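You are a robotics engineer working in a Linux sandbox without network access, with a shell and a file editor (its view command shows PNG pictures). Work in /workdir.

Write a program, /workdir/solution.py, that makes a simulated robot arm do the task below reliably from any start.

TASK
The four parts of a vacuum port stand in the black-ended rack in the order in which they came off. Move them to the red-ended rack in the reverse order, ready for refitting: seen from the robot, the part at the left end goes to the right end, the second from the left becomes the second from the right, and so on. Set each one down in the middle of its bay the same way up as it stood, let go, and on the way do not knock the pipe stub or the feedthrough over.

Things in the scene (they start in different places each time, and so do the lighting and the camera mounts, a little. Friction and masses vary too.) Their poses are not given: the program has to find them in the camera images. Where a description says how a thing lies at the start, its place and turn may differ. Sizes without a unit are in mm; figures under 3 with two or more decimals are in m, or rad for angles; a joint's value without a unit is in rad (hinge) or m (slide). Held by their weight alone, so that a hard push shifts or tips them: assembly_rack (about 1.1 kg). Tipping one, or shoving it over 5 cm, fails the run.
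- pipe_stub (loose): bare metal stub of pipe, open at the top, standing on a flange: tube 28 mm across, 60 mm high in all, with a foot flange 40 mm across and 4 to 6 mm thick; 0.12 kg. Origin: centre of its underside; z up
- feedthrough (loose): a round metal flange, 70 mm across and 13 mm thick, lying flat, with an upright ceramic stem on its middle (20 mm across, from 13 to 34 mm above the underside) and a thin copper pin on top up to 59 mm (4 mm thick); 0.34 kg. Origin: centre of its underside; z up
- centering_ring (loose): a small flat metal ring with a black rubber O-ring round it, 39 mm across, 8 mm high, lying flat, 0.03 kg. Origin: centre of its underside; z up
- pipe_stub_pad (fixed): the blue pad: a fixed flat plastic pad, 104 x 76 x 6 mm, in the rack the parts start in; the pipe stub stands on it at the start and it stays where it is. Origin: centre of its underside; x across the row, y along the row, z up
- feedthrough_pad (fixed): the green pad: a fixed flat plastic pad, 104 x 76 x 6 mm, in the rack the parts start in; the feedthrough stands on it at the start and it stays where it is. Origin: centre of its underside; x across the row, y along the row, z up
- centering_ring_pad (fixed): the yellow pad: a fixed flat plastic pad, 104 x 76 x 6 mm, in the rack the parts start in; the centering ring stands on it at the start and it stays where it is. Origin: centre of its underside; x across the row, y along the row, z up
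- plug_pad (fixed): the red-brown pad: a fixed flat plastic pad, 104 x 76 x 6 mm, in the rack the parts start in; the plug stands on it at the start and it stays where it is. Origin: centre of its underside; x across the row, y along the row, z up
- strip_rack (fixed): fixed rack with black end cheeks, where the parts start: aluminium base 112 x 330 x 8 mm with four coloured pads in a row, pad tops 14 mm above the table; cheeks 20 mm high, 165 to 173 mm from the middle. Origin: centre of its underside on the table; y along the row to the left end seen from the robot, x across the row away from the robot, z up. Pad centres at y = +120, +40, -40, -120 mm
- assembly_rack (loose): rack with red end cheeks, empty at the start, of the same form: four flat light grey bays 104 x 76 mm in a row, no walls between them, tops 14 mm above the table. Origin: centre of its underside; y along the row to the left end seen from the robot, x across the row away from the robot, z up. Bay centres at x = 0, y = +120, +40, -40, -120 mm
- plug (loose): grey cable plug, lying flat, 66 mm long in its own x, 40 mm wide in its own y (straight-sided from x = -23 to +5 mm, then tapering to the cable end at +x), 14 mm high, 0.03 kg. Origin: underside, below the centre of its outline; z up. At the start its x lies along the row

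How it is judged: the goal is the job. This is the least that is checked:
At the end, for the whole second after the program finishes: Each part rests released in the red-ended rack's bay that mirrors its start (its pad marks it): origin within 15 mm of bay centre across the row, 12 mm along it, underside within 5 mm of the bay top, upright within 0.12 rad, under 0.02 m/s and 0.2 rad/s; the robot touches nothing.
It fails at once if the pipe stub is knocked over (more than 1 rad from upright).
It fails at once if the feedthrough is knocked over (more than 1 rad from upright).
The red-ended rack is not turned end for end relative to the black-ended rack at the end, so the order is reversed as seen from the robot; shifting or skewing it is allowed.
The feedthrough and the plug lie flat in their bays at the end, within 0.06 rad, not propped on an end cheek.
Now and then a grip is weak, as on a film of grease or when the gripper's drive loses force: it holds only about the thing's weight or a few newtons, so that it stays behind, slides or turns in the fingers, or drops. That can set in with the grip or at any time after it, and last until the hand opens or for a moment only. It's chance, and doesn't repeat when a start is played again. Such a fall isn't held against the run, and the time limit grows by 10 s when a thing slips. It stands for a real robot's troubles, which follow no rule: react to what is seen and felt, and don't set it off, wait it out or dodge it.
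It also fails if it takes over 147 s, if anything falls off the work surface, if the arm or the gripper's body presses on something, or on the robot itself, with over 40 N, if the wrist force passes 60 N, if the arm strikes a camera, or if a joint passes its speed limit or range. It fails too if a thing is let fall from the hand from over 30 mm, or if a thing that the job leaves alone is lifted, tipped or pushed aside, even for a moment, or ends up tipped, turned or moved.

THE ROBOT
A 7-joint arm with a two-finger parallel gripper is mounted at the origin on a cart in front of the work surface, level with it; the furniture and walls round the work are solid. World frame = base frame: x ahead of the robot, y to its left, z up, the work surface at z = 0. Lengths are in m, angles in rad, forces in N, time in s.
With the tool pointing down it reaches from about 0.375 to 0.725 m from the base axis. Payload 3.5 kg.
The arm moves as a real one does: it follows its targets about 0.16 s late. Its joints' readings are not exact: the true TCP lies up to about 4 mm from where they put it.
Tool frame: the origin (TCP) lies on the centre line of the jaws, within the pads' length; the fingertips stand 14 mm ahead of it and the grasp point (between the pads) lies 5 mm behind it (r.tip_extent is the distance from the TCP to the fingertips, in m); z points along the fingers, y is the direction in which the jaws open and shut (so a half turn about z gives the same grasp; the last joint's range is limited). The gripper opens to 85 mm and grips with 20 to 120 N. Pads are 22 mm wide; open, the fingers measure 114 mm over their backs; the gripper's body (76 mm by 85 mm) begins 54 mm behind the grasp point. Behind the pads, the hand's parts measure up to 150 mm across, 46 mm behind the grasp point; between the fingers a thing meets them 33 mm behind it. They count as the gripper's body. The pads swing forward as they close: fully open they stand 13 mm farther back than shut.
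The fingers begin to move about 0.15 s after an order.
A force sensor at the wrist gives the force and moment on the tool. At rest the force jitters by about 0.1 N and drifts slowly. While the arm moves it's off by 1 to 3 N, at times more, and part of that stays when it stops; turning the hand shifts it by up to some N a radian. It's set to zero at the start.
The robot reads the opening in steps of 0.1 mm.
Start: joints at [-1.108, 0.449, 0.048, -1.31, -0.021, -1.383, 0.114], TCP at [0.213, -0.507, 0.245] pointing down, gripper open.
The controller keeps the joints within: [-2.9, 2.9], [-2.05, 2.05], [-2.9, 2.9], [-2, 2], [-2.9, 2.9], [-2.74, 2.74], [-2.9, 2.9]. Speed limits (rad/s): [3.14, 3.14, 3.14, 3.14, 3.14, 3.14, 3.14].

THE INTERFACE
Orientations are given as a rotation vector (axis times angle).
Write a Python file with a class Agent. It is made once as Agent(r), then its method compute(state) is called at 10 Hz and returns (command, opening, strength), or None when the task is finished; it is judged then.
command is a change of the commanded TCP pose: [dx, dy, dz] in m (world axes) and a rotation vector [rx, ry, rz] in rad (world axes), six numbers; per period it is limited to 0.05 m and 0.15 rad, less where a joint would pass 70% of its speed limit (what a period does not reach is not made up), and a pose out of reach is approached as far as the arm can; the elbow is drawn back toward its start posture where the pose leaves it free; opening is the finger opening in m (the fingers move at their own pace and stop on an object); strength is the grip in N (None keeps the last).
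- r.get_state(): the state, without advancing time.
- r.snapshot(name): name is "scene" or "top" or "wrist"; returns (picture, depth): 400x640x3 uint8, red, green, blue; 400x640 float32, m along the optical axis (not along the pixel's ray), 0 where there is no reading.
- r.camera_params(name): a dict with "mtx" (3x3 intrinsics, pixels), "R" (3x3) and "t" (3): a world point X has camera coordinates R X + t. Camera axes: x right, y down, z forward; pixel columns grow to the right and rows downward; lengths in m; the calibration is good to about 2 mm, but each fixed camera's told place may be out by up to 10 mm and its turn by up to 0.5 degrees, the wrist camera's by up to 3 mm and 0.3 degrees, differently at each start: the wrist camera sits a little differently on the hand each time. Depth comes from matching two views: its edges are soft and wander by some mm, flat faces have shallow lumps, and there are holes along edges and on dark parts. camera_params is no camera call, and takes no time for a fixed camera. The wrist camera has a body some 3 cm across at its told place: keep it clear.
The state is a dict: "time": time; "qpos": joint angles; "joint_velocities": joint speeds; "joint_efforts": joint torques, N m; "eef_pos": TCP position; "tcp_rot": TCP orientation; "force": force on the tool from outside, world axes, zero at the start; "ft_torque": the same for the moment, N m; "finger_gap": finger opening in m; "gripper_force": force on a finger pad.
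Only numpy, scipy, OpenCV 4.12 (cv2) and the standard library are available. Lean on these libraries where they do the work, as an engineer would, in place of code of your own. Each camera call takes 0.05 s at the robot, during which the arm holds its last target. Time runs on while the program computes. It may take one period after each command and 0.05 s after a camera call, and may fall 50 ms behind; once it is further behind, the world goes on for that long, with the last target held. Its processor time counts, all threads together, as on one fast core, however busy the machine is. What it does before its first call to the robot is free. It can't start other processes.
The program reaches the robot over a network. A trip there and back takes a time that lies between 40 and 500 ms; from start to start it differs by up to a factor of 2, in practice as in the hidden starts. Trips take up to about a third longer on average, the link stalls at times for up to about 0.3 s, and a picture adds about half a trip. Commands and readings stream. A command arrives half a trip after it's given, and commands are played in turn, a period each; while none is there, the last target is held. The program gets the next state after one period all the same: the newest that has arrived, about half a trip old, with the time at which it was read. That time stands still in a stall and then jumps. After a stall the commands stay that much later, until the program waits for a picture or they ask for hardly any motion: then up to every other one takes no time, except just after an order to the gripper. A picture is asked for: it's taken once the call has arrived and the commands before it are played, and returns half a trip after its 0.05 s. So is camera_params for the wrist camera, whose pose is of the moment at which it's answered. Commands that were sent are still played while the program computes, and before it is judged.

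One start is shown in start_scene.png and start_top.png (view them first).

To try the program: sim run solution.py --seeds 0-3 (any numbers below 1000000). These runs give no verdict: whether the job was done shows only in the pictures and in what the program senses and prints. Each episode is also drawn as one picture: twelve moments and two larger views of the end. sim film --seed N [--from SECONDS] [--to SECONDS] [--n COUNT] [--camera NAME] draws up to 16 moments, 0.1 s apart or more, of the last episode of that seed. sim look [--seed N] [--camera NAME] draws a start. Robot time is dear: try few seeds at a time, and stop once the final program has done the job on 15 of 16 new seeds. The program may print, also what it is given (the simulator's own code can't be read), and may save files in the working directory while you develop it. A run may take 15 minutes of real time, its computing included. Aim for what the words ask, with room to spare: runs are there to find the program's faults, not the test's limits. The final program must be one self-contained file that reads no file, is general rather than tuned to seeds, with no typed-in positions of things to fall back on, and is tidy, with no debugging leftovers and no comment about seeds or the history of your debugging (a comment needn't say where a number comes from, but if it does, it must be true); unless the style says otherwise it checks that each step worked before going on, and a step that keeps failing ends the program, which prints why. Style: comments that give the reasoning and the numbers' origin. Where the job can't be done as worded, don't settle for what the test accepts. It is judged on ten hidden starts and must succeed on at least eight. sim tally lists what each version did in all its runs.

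View /workdir/start_scene.png

View /workdir/start_top.png

```bash
cd /workdir; ls -la; sim --help; sim run --help; sim look --help; sim film --help; python3 -V; nproc
```

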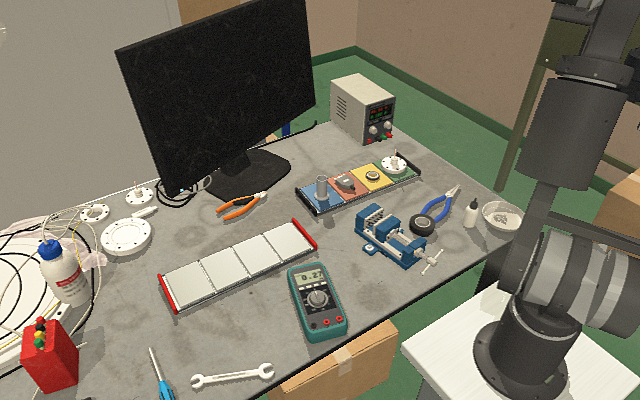

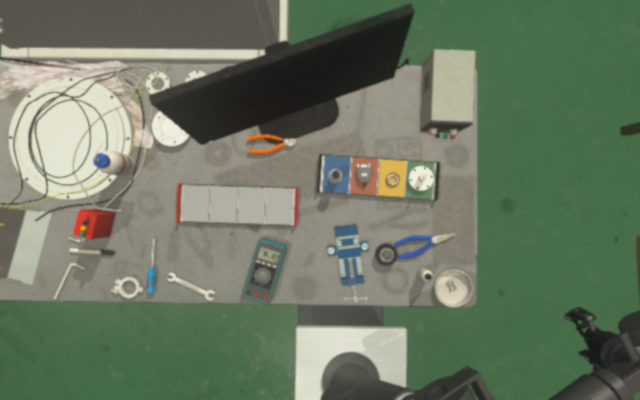

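```text
total 776
drwxr-xr-x  3 agent agent   4096 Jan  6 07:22 .
drwxr-xr-x 23 root  root    4096 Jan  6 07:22 ..
drwxr-xr-x  2 agent agent   4096 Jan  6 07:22 pics
-rw-r--r--  1 agent agent 484796 Jan  1  1970 start_scene.png
-rw-r--r--  1 agent agent 291847 Jan  1  1970 start_top.png
usage: sim [-h] {run,look,film,tally} ...

positional arguments:
  {run,look,film,tally}

options:
  -h, --help            show this help message and exit
usage: sim run [-h] [--seeds SEEDS] [--film] program

positional arguments:
  program

options:
  -h, --help     show this help message and exit
  --seeds SEEDS
  --film
usage: sim look [-h] [--seed SEED] [--camera CAMERA]

options:
  -h, --help       show this help message and exit
  --seed SEED
  --camera CAMERA
usage: sim film [-h] [--seed SEED] [--from START] [--to STOP] [--n N]
                [--camera CAMERA]

options:
  -h, --help       show this help message and exit
  --seed SEED
  --from START
  --to STOP
  --n N
  --camera CAMERA
Python 3.13.15
4
```

```bash
cd /workdir; for s in 1 2 3 4 5 6; do sim look --seed $s --camera top; sim look --seed $s --camera scene; done; sim look --seed 1 --camera wrist; ls pics; python3 -c "import cv2,scipy,numpy;print(cv2.__version__,scipy.__version__,numpy.__version__)"; pip list 2>/dev/null
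```

```text
picture: /workdir/pics/look_1.png
picture: /workdir/pics/look_2.png
picture: /workdir/pics/look_3.png
picture: /workdir/pics/look_4.png
picture: /workdir/pics/look_5.png
picture: /workdir/pics/look_6.png
picture: /workdir/pics/look_7.png
picture: /workdir/pics/look_8.png
picture: /workdir/pics/look_9.png
picture: /workdir/pics/look_10.png
picture: /workdir/pics/look_11.png
picture: /workdir/pics/look_12.png
picture: /workdir/pics/look_13.png
look_1.png
look_10.png
look_11.png
look_12.png
look_13.png
look_2.png
look_3.png
look_4.png
look_5.png
look_6.png
look_7.png
look_8.png
look_9.png
4.12.0 1.16.1 2.3.5
```

```bash
cd /workdir; python3 -c "
import cv2,numpy as np
im=[cv2.imread(f'pics/look_{i}.png') for i in range(1,14)]
print([i.shape for i in im])
cv2.imwrite('/tmp/a.png',np.vstack([np.hstack(im[i:i+2]) for i in (0,2,4)]))
cv2.imwrite('/tmp/b.png',np.vstack([np.hstack(im[i:i+2]) for i in (6,8,10)]))
"
```

View /tmp/a.png

View /tmp/b.png

View /workdir/pics/look_13.png

```text
[(400, 640, 3), (400, 640, 3), (400, 640, 3), (400, 640, 3), (400, 640, 3), (400, 640, 3), (400, 640, 3), (400, 640, 3), (400, 640, 3), (400, 640, 3), (400, 640, 3), (400, 640, 3), (400, 640, 3)]
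```

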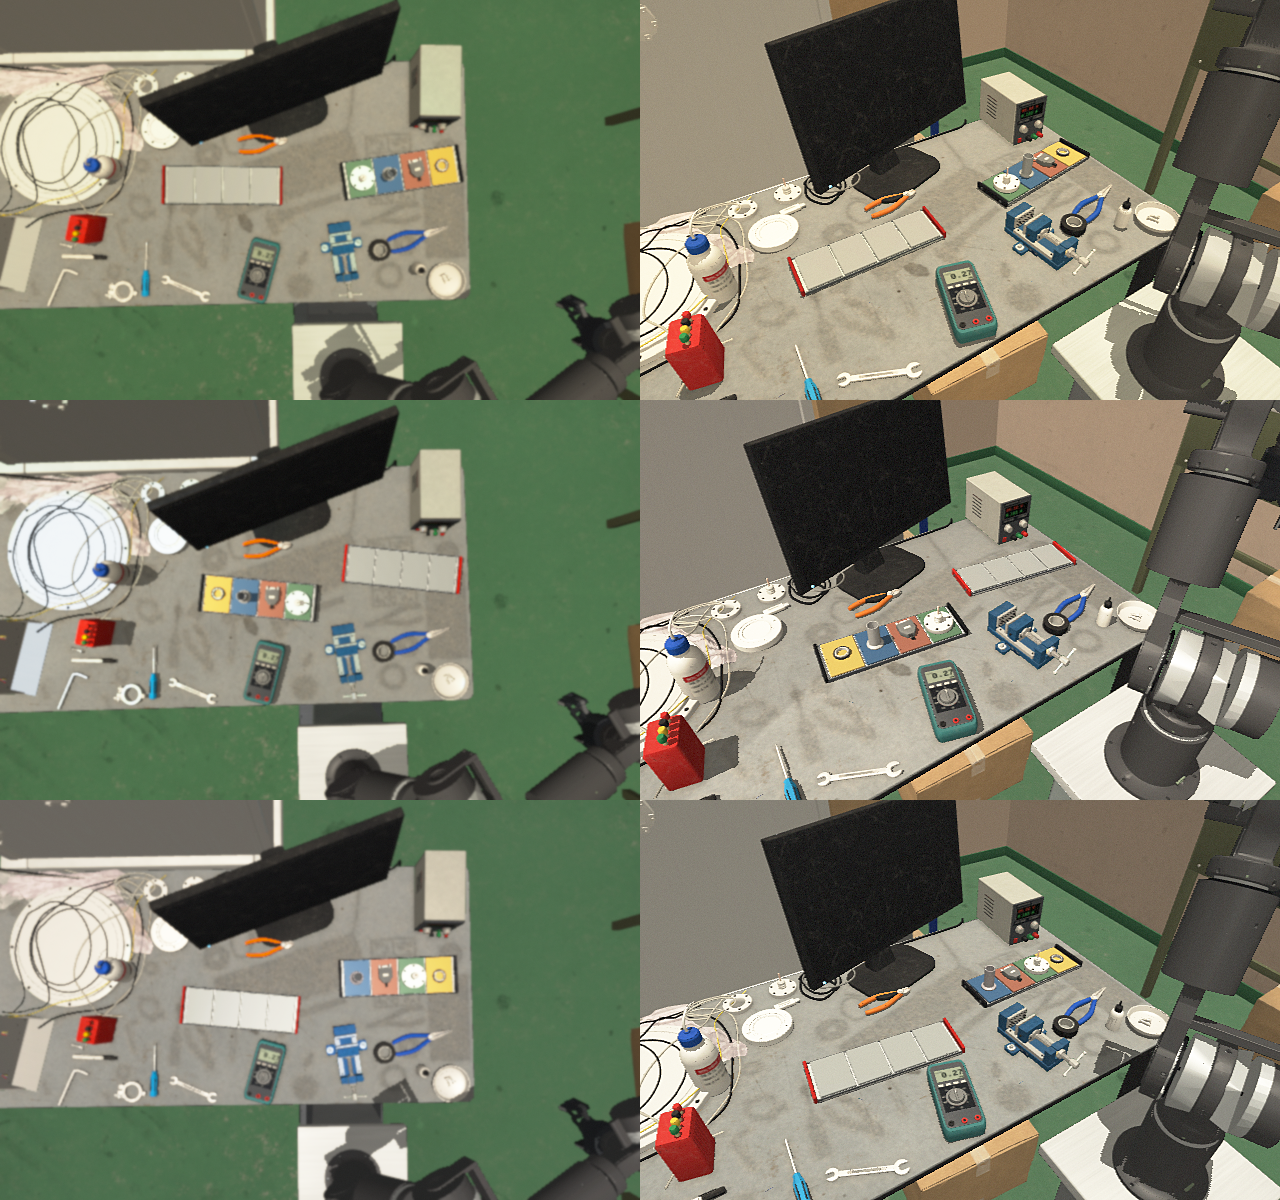

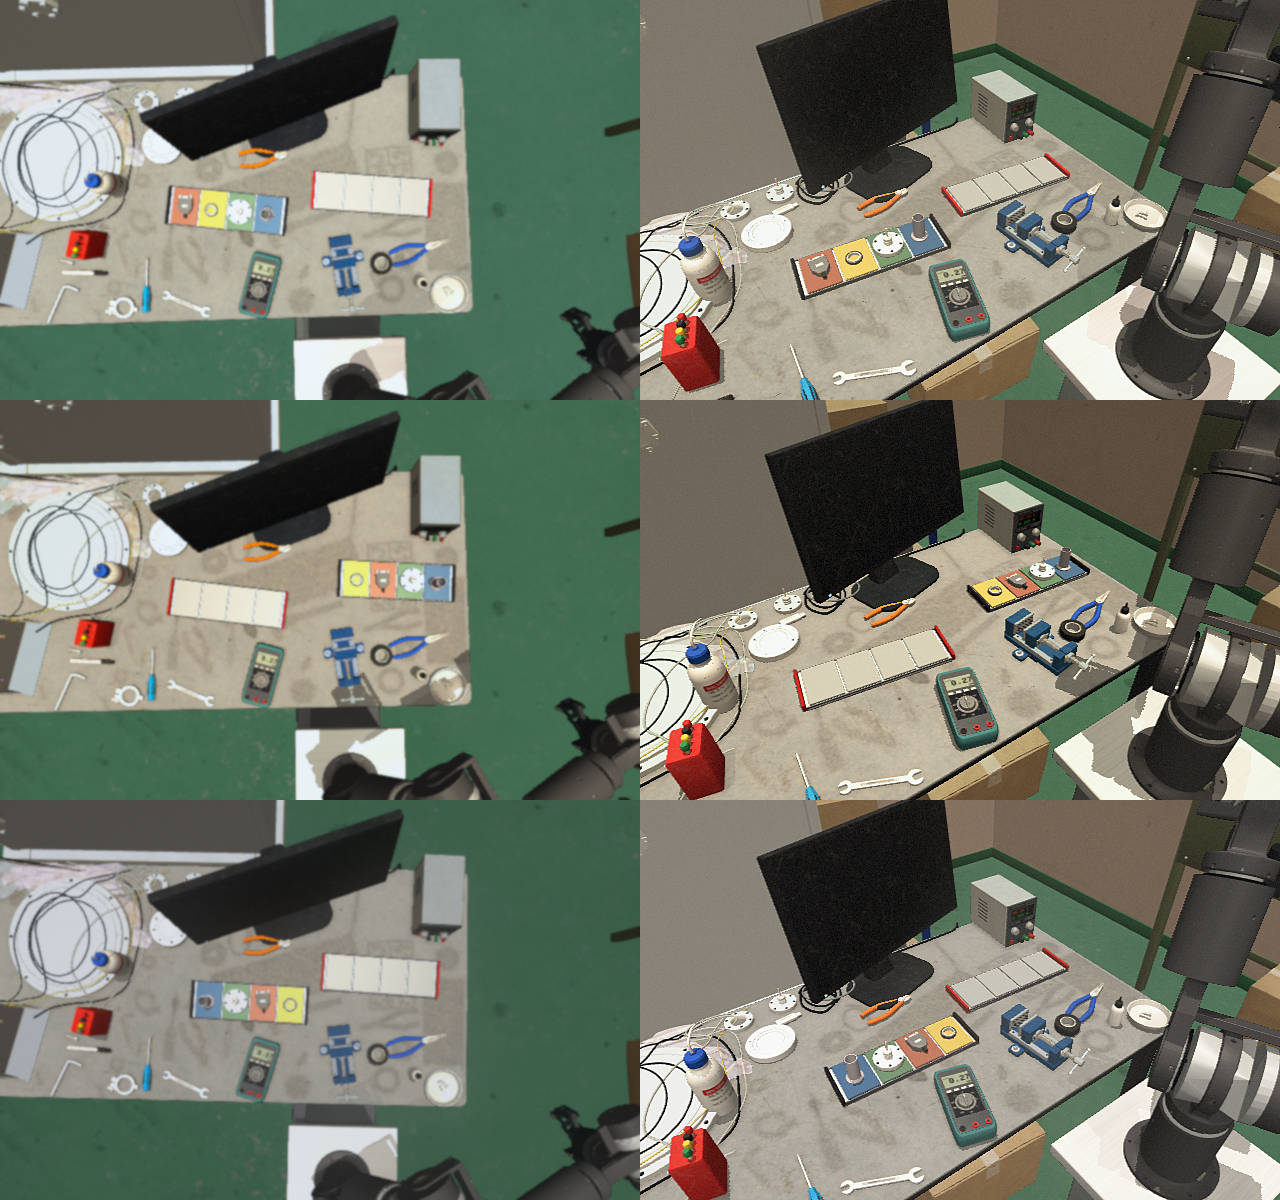

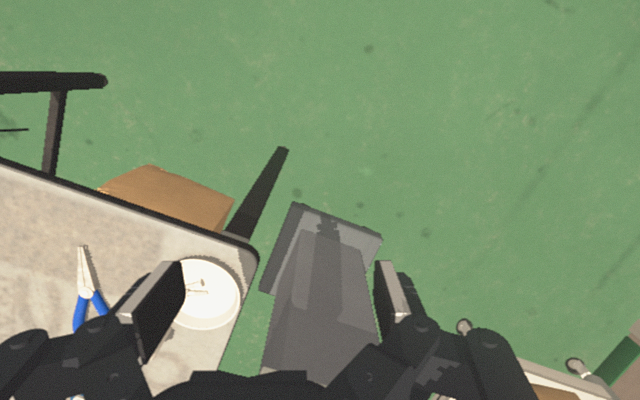

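```bash
cd /workdir; mkdir -p data; cat > probe0.py <<'E'
import numpy as np, pickle, time
class Agent:
    def __init__(s,r):
        s.r=r
    def compute(s,st):
        r=s.r
        d={'st':st,'tip':r.tip_extent}
        for n in ('top','scene','wrist'):
            d[n]=r.snapshot(n)+(r.camera_params(n),)
            print(n,d[n][2],r.get_state()['time'])
        print(st, r.tip_extent, dir(r))
        pickle.dump(d,open('data/p0_%d.pkl'%int(time.time()*1000),'wb'))
        return None
E
sim run probe0.py --seeds 1-2; ls data
```

```text
seed 1: ran (1.84 s)
  peaks (forces smoothed over 0.04 s; joint_speed as a share of its limit): {'wrist_N': 0.01, 'joint_speed': 0.0}
  printed:
    top {'mtx': array([[465.28892132,   0.        , 313.59444393],
           [  0.        , 465.28892132, 191.46505821],
           [  0.        ,   0.        ,   1.        ]]), 'R': array([[-0.01916989, -0.99981038,  0.00342292],
           [-0.99952631,  0.01908178, -0.02414637],
           [ 0.02407647, -0.00388419, -0.99970257]]), 't': array([0.11149264, 0.52598662, 1.33874967])} 0.1083
    scene {'mtx': array([[448.48580756,   0.        , 314.72752843],
           [  0.        , 448.48580756, 198.50943422],
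           [  0.        ,   0.        ,   1.        ]]), 'R': array([[-0.53054783, -0.8476281 , -0.00675298],
           [-0.54388836,  0.34651977, -0.76427057],
           [ 0.65015725, -0.40180922, -0.64486037]]), 't': array([0.40205378, 0.29902731, 0.81134103])} 0.275
    wrist {'mtx': array([[331.17469877,   0.        , 322.82636203],
           [  0.        , 331.17469877, 191.51797474],
           [  0.        ,   0.        ,   1.        ]]), 'R': array([[-9.22415529e-01, -3.86198795e-01, -2.86095566e-04],
           [-3.64856585e-01,  8.71197450e-01,  3.28473248e-01],
           [-1.26606727e-01,  3.03093209e-01, -9.44513231e-01]]), 't': array([-0.01716605,  0.47684649,  0.55927445])} 0.5083
    {'time': 0.0, 'qpos': array([-1.10907033,  0.45128053,  0.05049921, -1.31237822, -0.02113119,
           -1.38080043,  0.11438207]), 'joint_velocities': array([-0.001262  , -0.00020419,  0.00169127,  0.0011191 ,  0.0006841 ,
            0.00130536,  0.0006913 ]), 'joint_efforts': array([-2.26324782e-02, -3.24307620e+01, -2.04339395e+00,  1.40368636e+01,
           -1.52806392e+00, -3.59027041e-03,  2.87538810e-02]), 'eef_pos': array([ 0.21297669, -0.5070853 ,  0.24296048]), 'tcp_rot': array([-2.61391138e+00,  1.73876630e+00,  2.33056848e-03]), 'force': array([0., 0., 0.]), 'ft_torque': array([ 0.00264799, -0.00605849,  0.00179246]), 'gripper_force': 0.0, 'finger_gap': 0.08536} 0.014 ['IKError', '__class__', '__delattr__', '__dict__', '__dir__', '__doc__', '__eq__', '__format__', '__ge__', '__getattribute__', '__getstate__', '__gt__', '__hash__', '__init__', '__init_subclass__', '__le__', '__lt__', '__module__', '__ne__', '__new__', '__reduce__', '__reduce_ex__', '__repr__', '__setattr__', '__sizeof__', '__str__', '__subclasshook__', '__weakref__', 'camera_params', 'get_state', 'snapshot', 'tip_extent']
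seed 2: ran (1.91 s)
  peaks (forces smoothed over 0.04 s; joint_speed as a share of its limit): {'wrist_N': 0.01, 'joint_speed': 0.0}
  printed:
    top {'mtx': array([[465.28892132,   0.        , 313.59444393],
           [  0.        , 465.28892132, 191.46505821],
           [  0.        ,   0.        ,   1.        ]]), 'R': array([[-0.03006513, -0.99953352, -0.00536957],
           [-0.99839063,  0.03028832, -0.04794554],
           [ 0.04808581,  0.00391944, -0.99883552]]), 't': array([0.11917764, 0.54805276, 1.35867403])} 0.2083
    scene {'mtx': array([[448.48580756,   0.        , 314.72752843],
           [  0.        , 448.48580756, 198.50943422],
           [  0.        ,   0.        ,   1.        ]]), 'R': array([[-0.5402261 , -0.84151651, -0.00239295],
           [-0.5463354 ,  0.35288947, -0.75959637],
           [ 0.64005734, -0.40904643, -0.65039036]]), 't': array([0.36699137, 0.28877873, 0.8302845 ])} 0.375
    wrist {'mtx': array([[331.17469877,   0.        , 322.82636203],
           [  0.        , 331.17469877, 191.51797474],
           [  0.        ,   0.        ,   1.        ]]), 'R': array([[-9.22415516e-01, -3.86198826e-01, -2.86269381e-04],
           [-3.64856704e-01,  8.71197505e-01,  3.28472971e-01],
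           [-1.26606479e-01,  3.03093013e-01, -9.44513327e-01]]), 't': array([-0.01716817,  0.47684517,  0.5592759 ])} 0.575
    {'time': 0.0, 'qpos': array([-1.10905639,  0.45128089,  0.05050587, -1.31236887, -0.02114246,
           -1.38079212,  0.11438897]), 'joint_velocities': array([ 0.00069076,  0.00032327,  0.00105617, -0.00098832,  0.0005209 ,
            0.00063082,  0.00028265]), 'joint_efforts': array([-2.68394496e-02, -3.24560948e+01, -2.08464289e+00,  1.40037090e+01,
           -1.54508774e+00, -1.23171263e-02, -6.66712454e-04]), 'eef_pos': array([ 0.21298699, -0.50708852,  0.24296398]), 'tcp_rot': array([-2.61393710e+00,  1.73875518e+00,  2.31209139e-03]), 'force': array([0., 0., 0.]), 'ft_torque': array([ 0.00066689,  0.0034792 , -0.0018949 ]), 'gripper_force': 0.0, 'finger_gap': 0.08536} 0.014 ['IKError', '__class__', '__delattr__', '__dict__', '__dir__', '__doc__', '__eq__', '__format__', '__ge__', '__getattribute__', '__getstate__', '__gt__', '__hash__', '__init__', '__init_subclass__', '__le__', '__lt__', '__module__', '__ne__', '__new__', '__reduce__', '__reduce_ex__', '__repr__', '__setattr__', '__sizeof__', '__str__', '__subclasshook__', '__weakref__', 'camera_params', 'get_state', 'snapshot', 'tip_extent']
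2 run
p0_1799220310838.pkl
p0_1799220310954.pkl
```

```bash
cd /workdir; cat > an0.py <<'E'
import pickle,glob,numpy as np,cv2
from scipy.spatial.transform import Rotation as Ro
np.set_printoptions(precision=4,suppress=True)
def cloud(dep,c):
    K=c['mtx'];v,u=np.mgrid[:400,:640]
    P=np.stack([(u-K[0,2])/K[0,0]*dep,(v-K[1,2])/K[1,1]*dep,dep],-1)
    return (P-c['t'])@c['R']
out=[]
for f in sorted(glob.glob('data/p0*')):
    d=pickle.load(open(f,'rb'))
    st=d['st'];Rt=Ro.from_rotvec(st['tcp_rot']).as_matrix()
    c=d['wrist'][2];print('Rt',Rt);print('cam in tool',Rt.T@(-c['R'].T@c['t']-st['eef_pos']));print(Rt.T@c['R'].T)
    row=[]
    for n in('top','scene'):
        im,dep,c=d[n];print(n,-c['R'].T@c['t']);P=cloud(dep,c)
        z=cv2.applyColorMap(np.clip((P[...,2]+.02)/.12*255,0,255).astype('u1'),cv2.COLORMAP_JET);z[dep==0]=0
        row.append(z)
    out.append(np.hstack(row))
    # height map
    H=np.zeros((450,700))
    for n in('top','scene'):
        im,dep,c=d[n];P=cloud(dep,c)[dep>0]
        i=((1.0-P[:,0])/.002).astype(int);j=((.8-P[:,1])/.002).astype(int);ok=(i>=0)&(i<450)&(j>=0)&(j<700)
        np.maximum.at(H,(i[ok],j[ok]),P[ok,2])
    H=cv2.dilate(H,np.ones((2,2)))
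    hh=cv2.applyColorMap(np.clip(H/.5*255,0,255).astype('u1'),cv2.COLORMAP_JET)
    for x in np.arange(.2,1,.1): cv2.line(hh,(0,int((1-x)/.002)),(700,int((1-x)/.002)),(255,255,255),1);cv2.putText(hh,'%.1f'%x,(0,int((1-x)/.002)),0,.4,(255,255,255))
    for y in np.arange(-.5,.8,.1): cv2.line(hh,(int((.8-y)/.002),0),(int((.8-y)/.002),450),(255,255,255),1);cv2.putText(hh,'%.1f'%y,(int((.8-y)/.002),440),0,.4,(255,255,255))
cv2.imwrite('/tmp/a.png',np.vstack(out));cv2.imwrite('/tmp/b.png',cv2.resize(hh,None,fx=1.6,fy=1.6))
E
python3 an0.py
```

View /tmp/a.png

View /tmp/b.png

```text
Rt [[ 0.3865 -0.9223 -0.    ]
 [-0.9223 -0.3865  0.0026]
 [-0.0024 -0.001  -1.    ]]
cam in tool [ 0.0838  0.0178 -0.1289]
[[-0.0003 -0.9453 -0.3262]
 [ 1.     -0.0005  0.0006]
 [-0.0007 -0.3262  0.9453]]
top [0.4854 0.0972 1.384 ]
scene [-0.1754  0.5465  0.7602]
Rt [[ 0.3865 -0.9223 -0.    ]
 [-0.9223 -0.3865  0.0026]
 [-0.0024 -0.001  -1.    ]]
cam in tool [ 0.0838  0.0178 -0.1289]
[[-0.0003 -0.9453 -0.3262]
 [ 1.     -0.0005  0.0006]
 [-0.0007 -0.3262  0.9453]]
top [0.4956 0.1066 1.3507]
scene [-0.1516  0.5632  0.7545]
```

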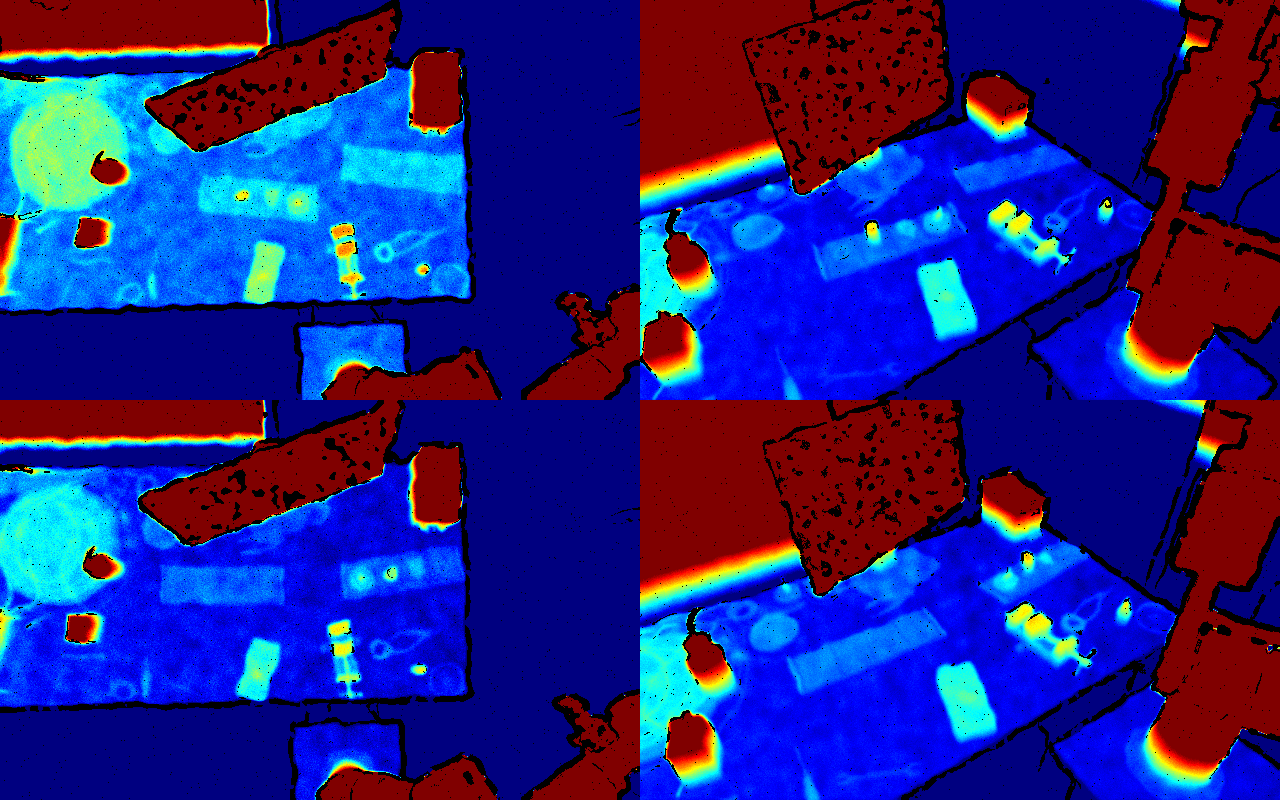

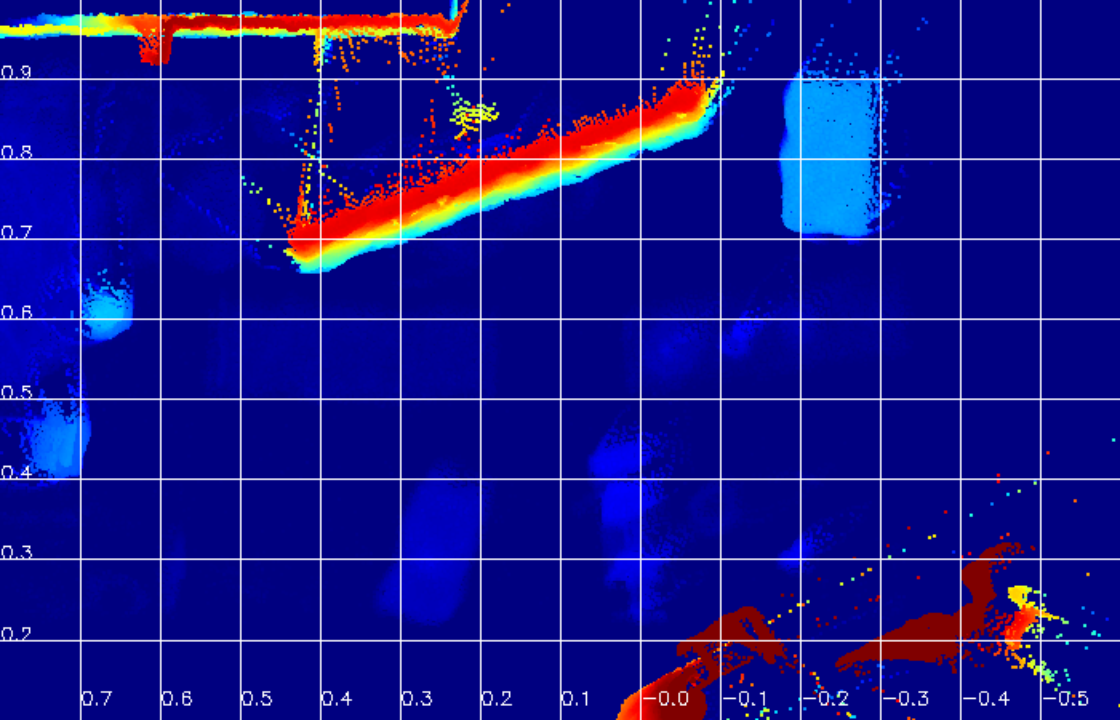

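```bash
cd /workdir; cat > an1.py <<'E'
import pickle,glob,numpy as np,cv2
ims=[cv2.imread(f'pics/look_{i}.png') for i in (1,3,5,7,9,11)]+[cv2.imread('start_top.png')]
rows=[cv2.resize(i[130:240,150:480],None,fx=2,fy=2,interpolation=cv2.INTER_CUBIC) for i in ims]
rows.append(rows[0]*0)
cv2.imwrite('/tmp/a.png',np.vstack([np.hstack(rows[i:i+2]) for i in (0,2,4,6)]))
pts={0:[(350,165),(388,162),(412,158),(440,153),(165,185),(200,185),(300,200)],3:[(175,195),(205,197),(232,196),(270,200),(315,190),(340,190),(300,230)],5:[(203,186),(226,186),(258,187),(290,188),(324,172),(350,170),(300,230)]}
for k,p in pts.items():
    h=cv2.cvtColor(ims[k],cv2.COLOR_BGR2HSV);print([(tuple(int(a) for a in h[v,u])) for u,v in p])
E
python3 an1.py
```

View /tmp/a.png

```text
[(50, 76, 158), (102, 96, 154), (10, 133, 205), (23, 168, 241), (13, 76, 150), (23, 39, 197), (23, 45, 164)]
[(9, 127, 225), (29, 140, 239), (55, 67, 189), (103, 98, 195), (140, 7, 229), (25, 14, 236), (23, 34, 187)]
[(105, 99, 168), (57, 54, 166), (8, 112, 211), (30, 112, 218), (171, 23, 207), (27, 13, 216), (22, 18, 152)]
```

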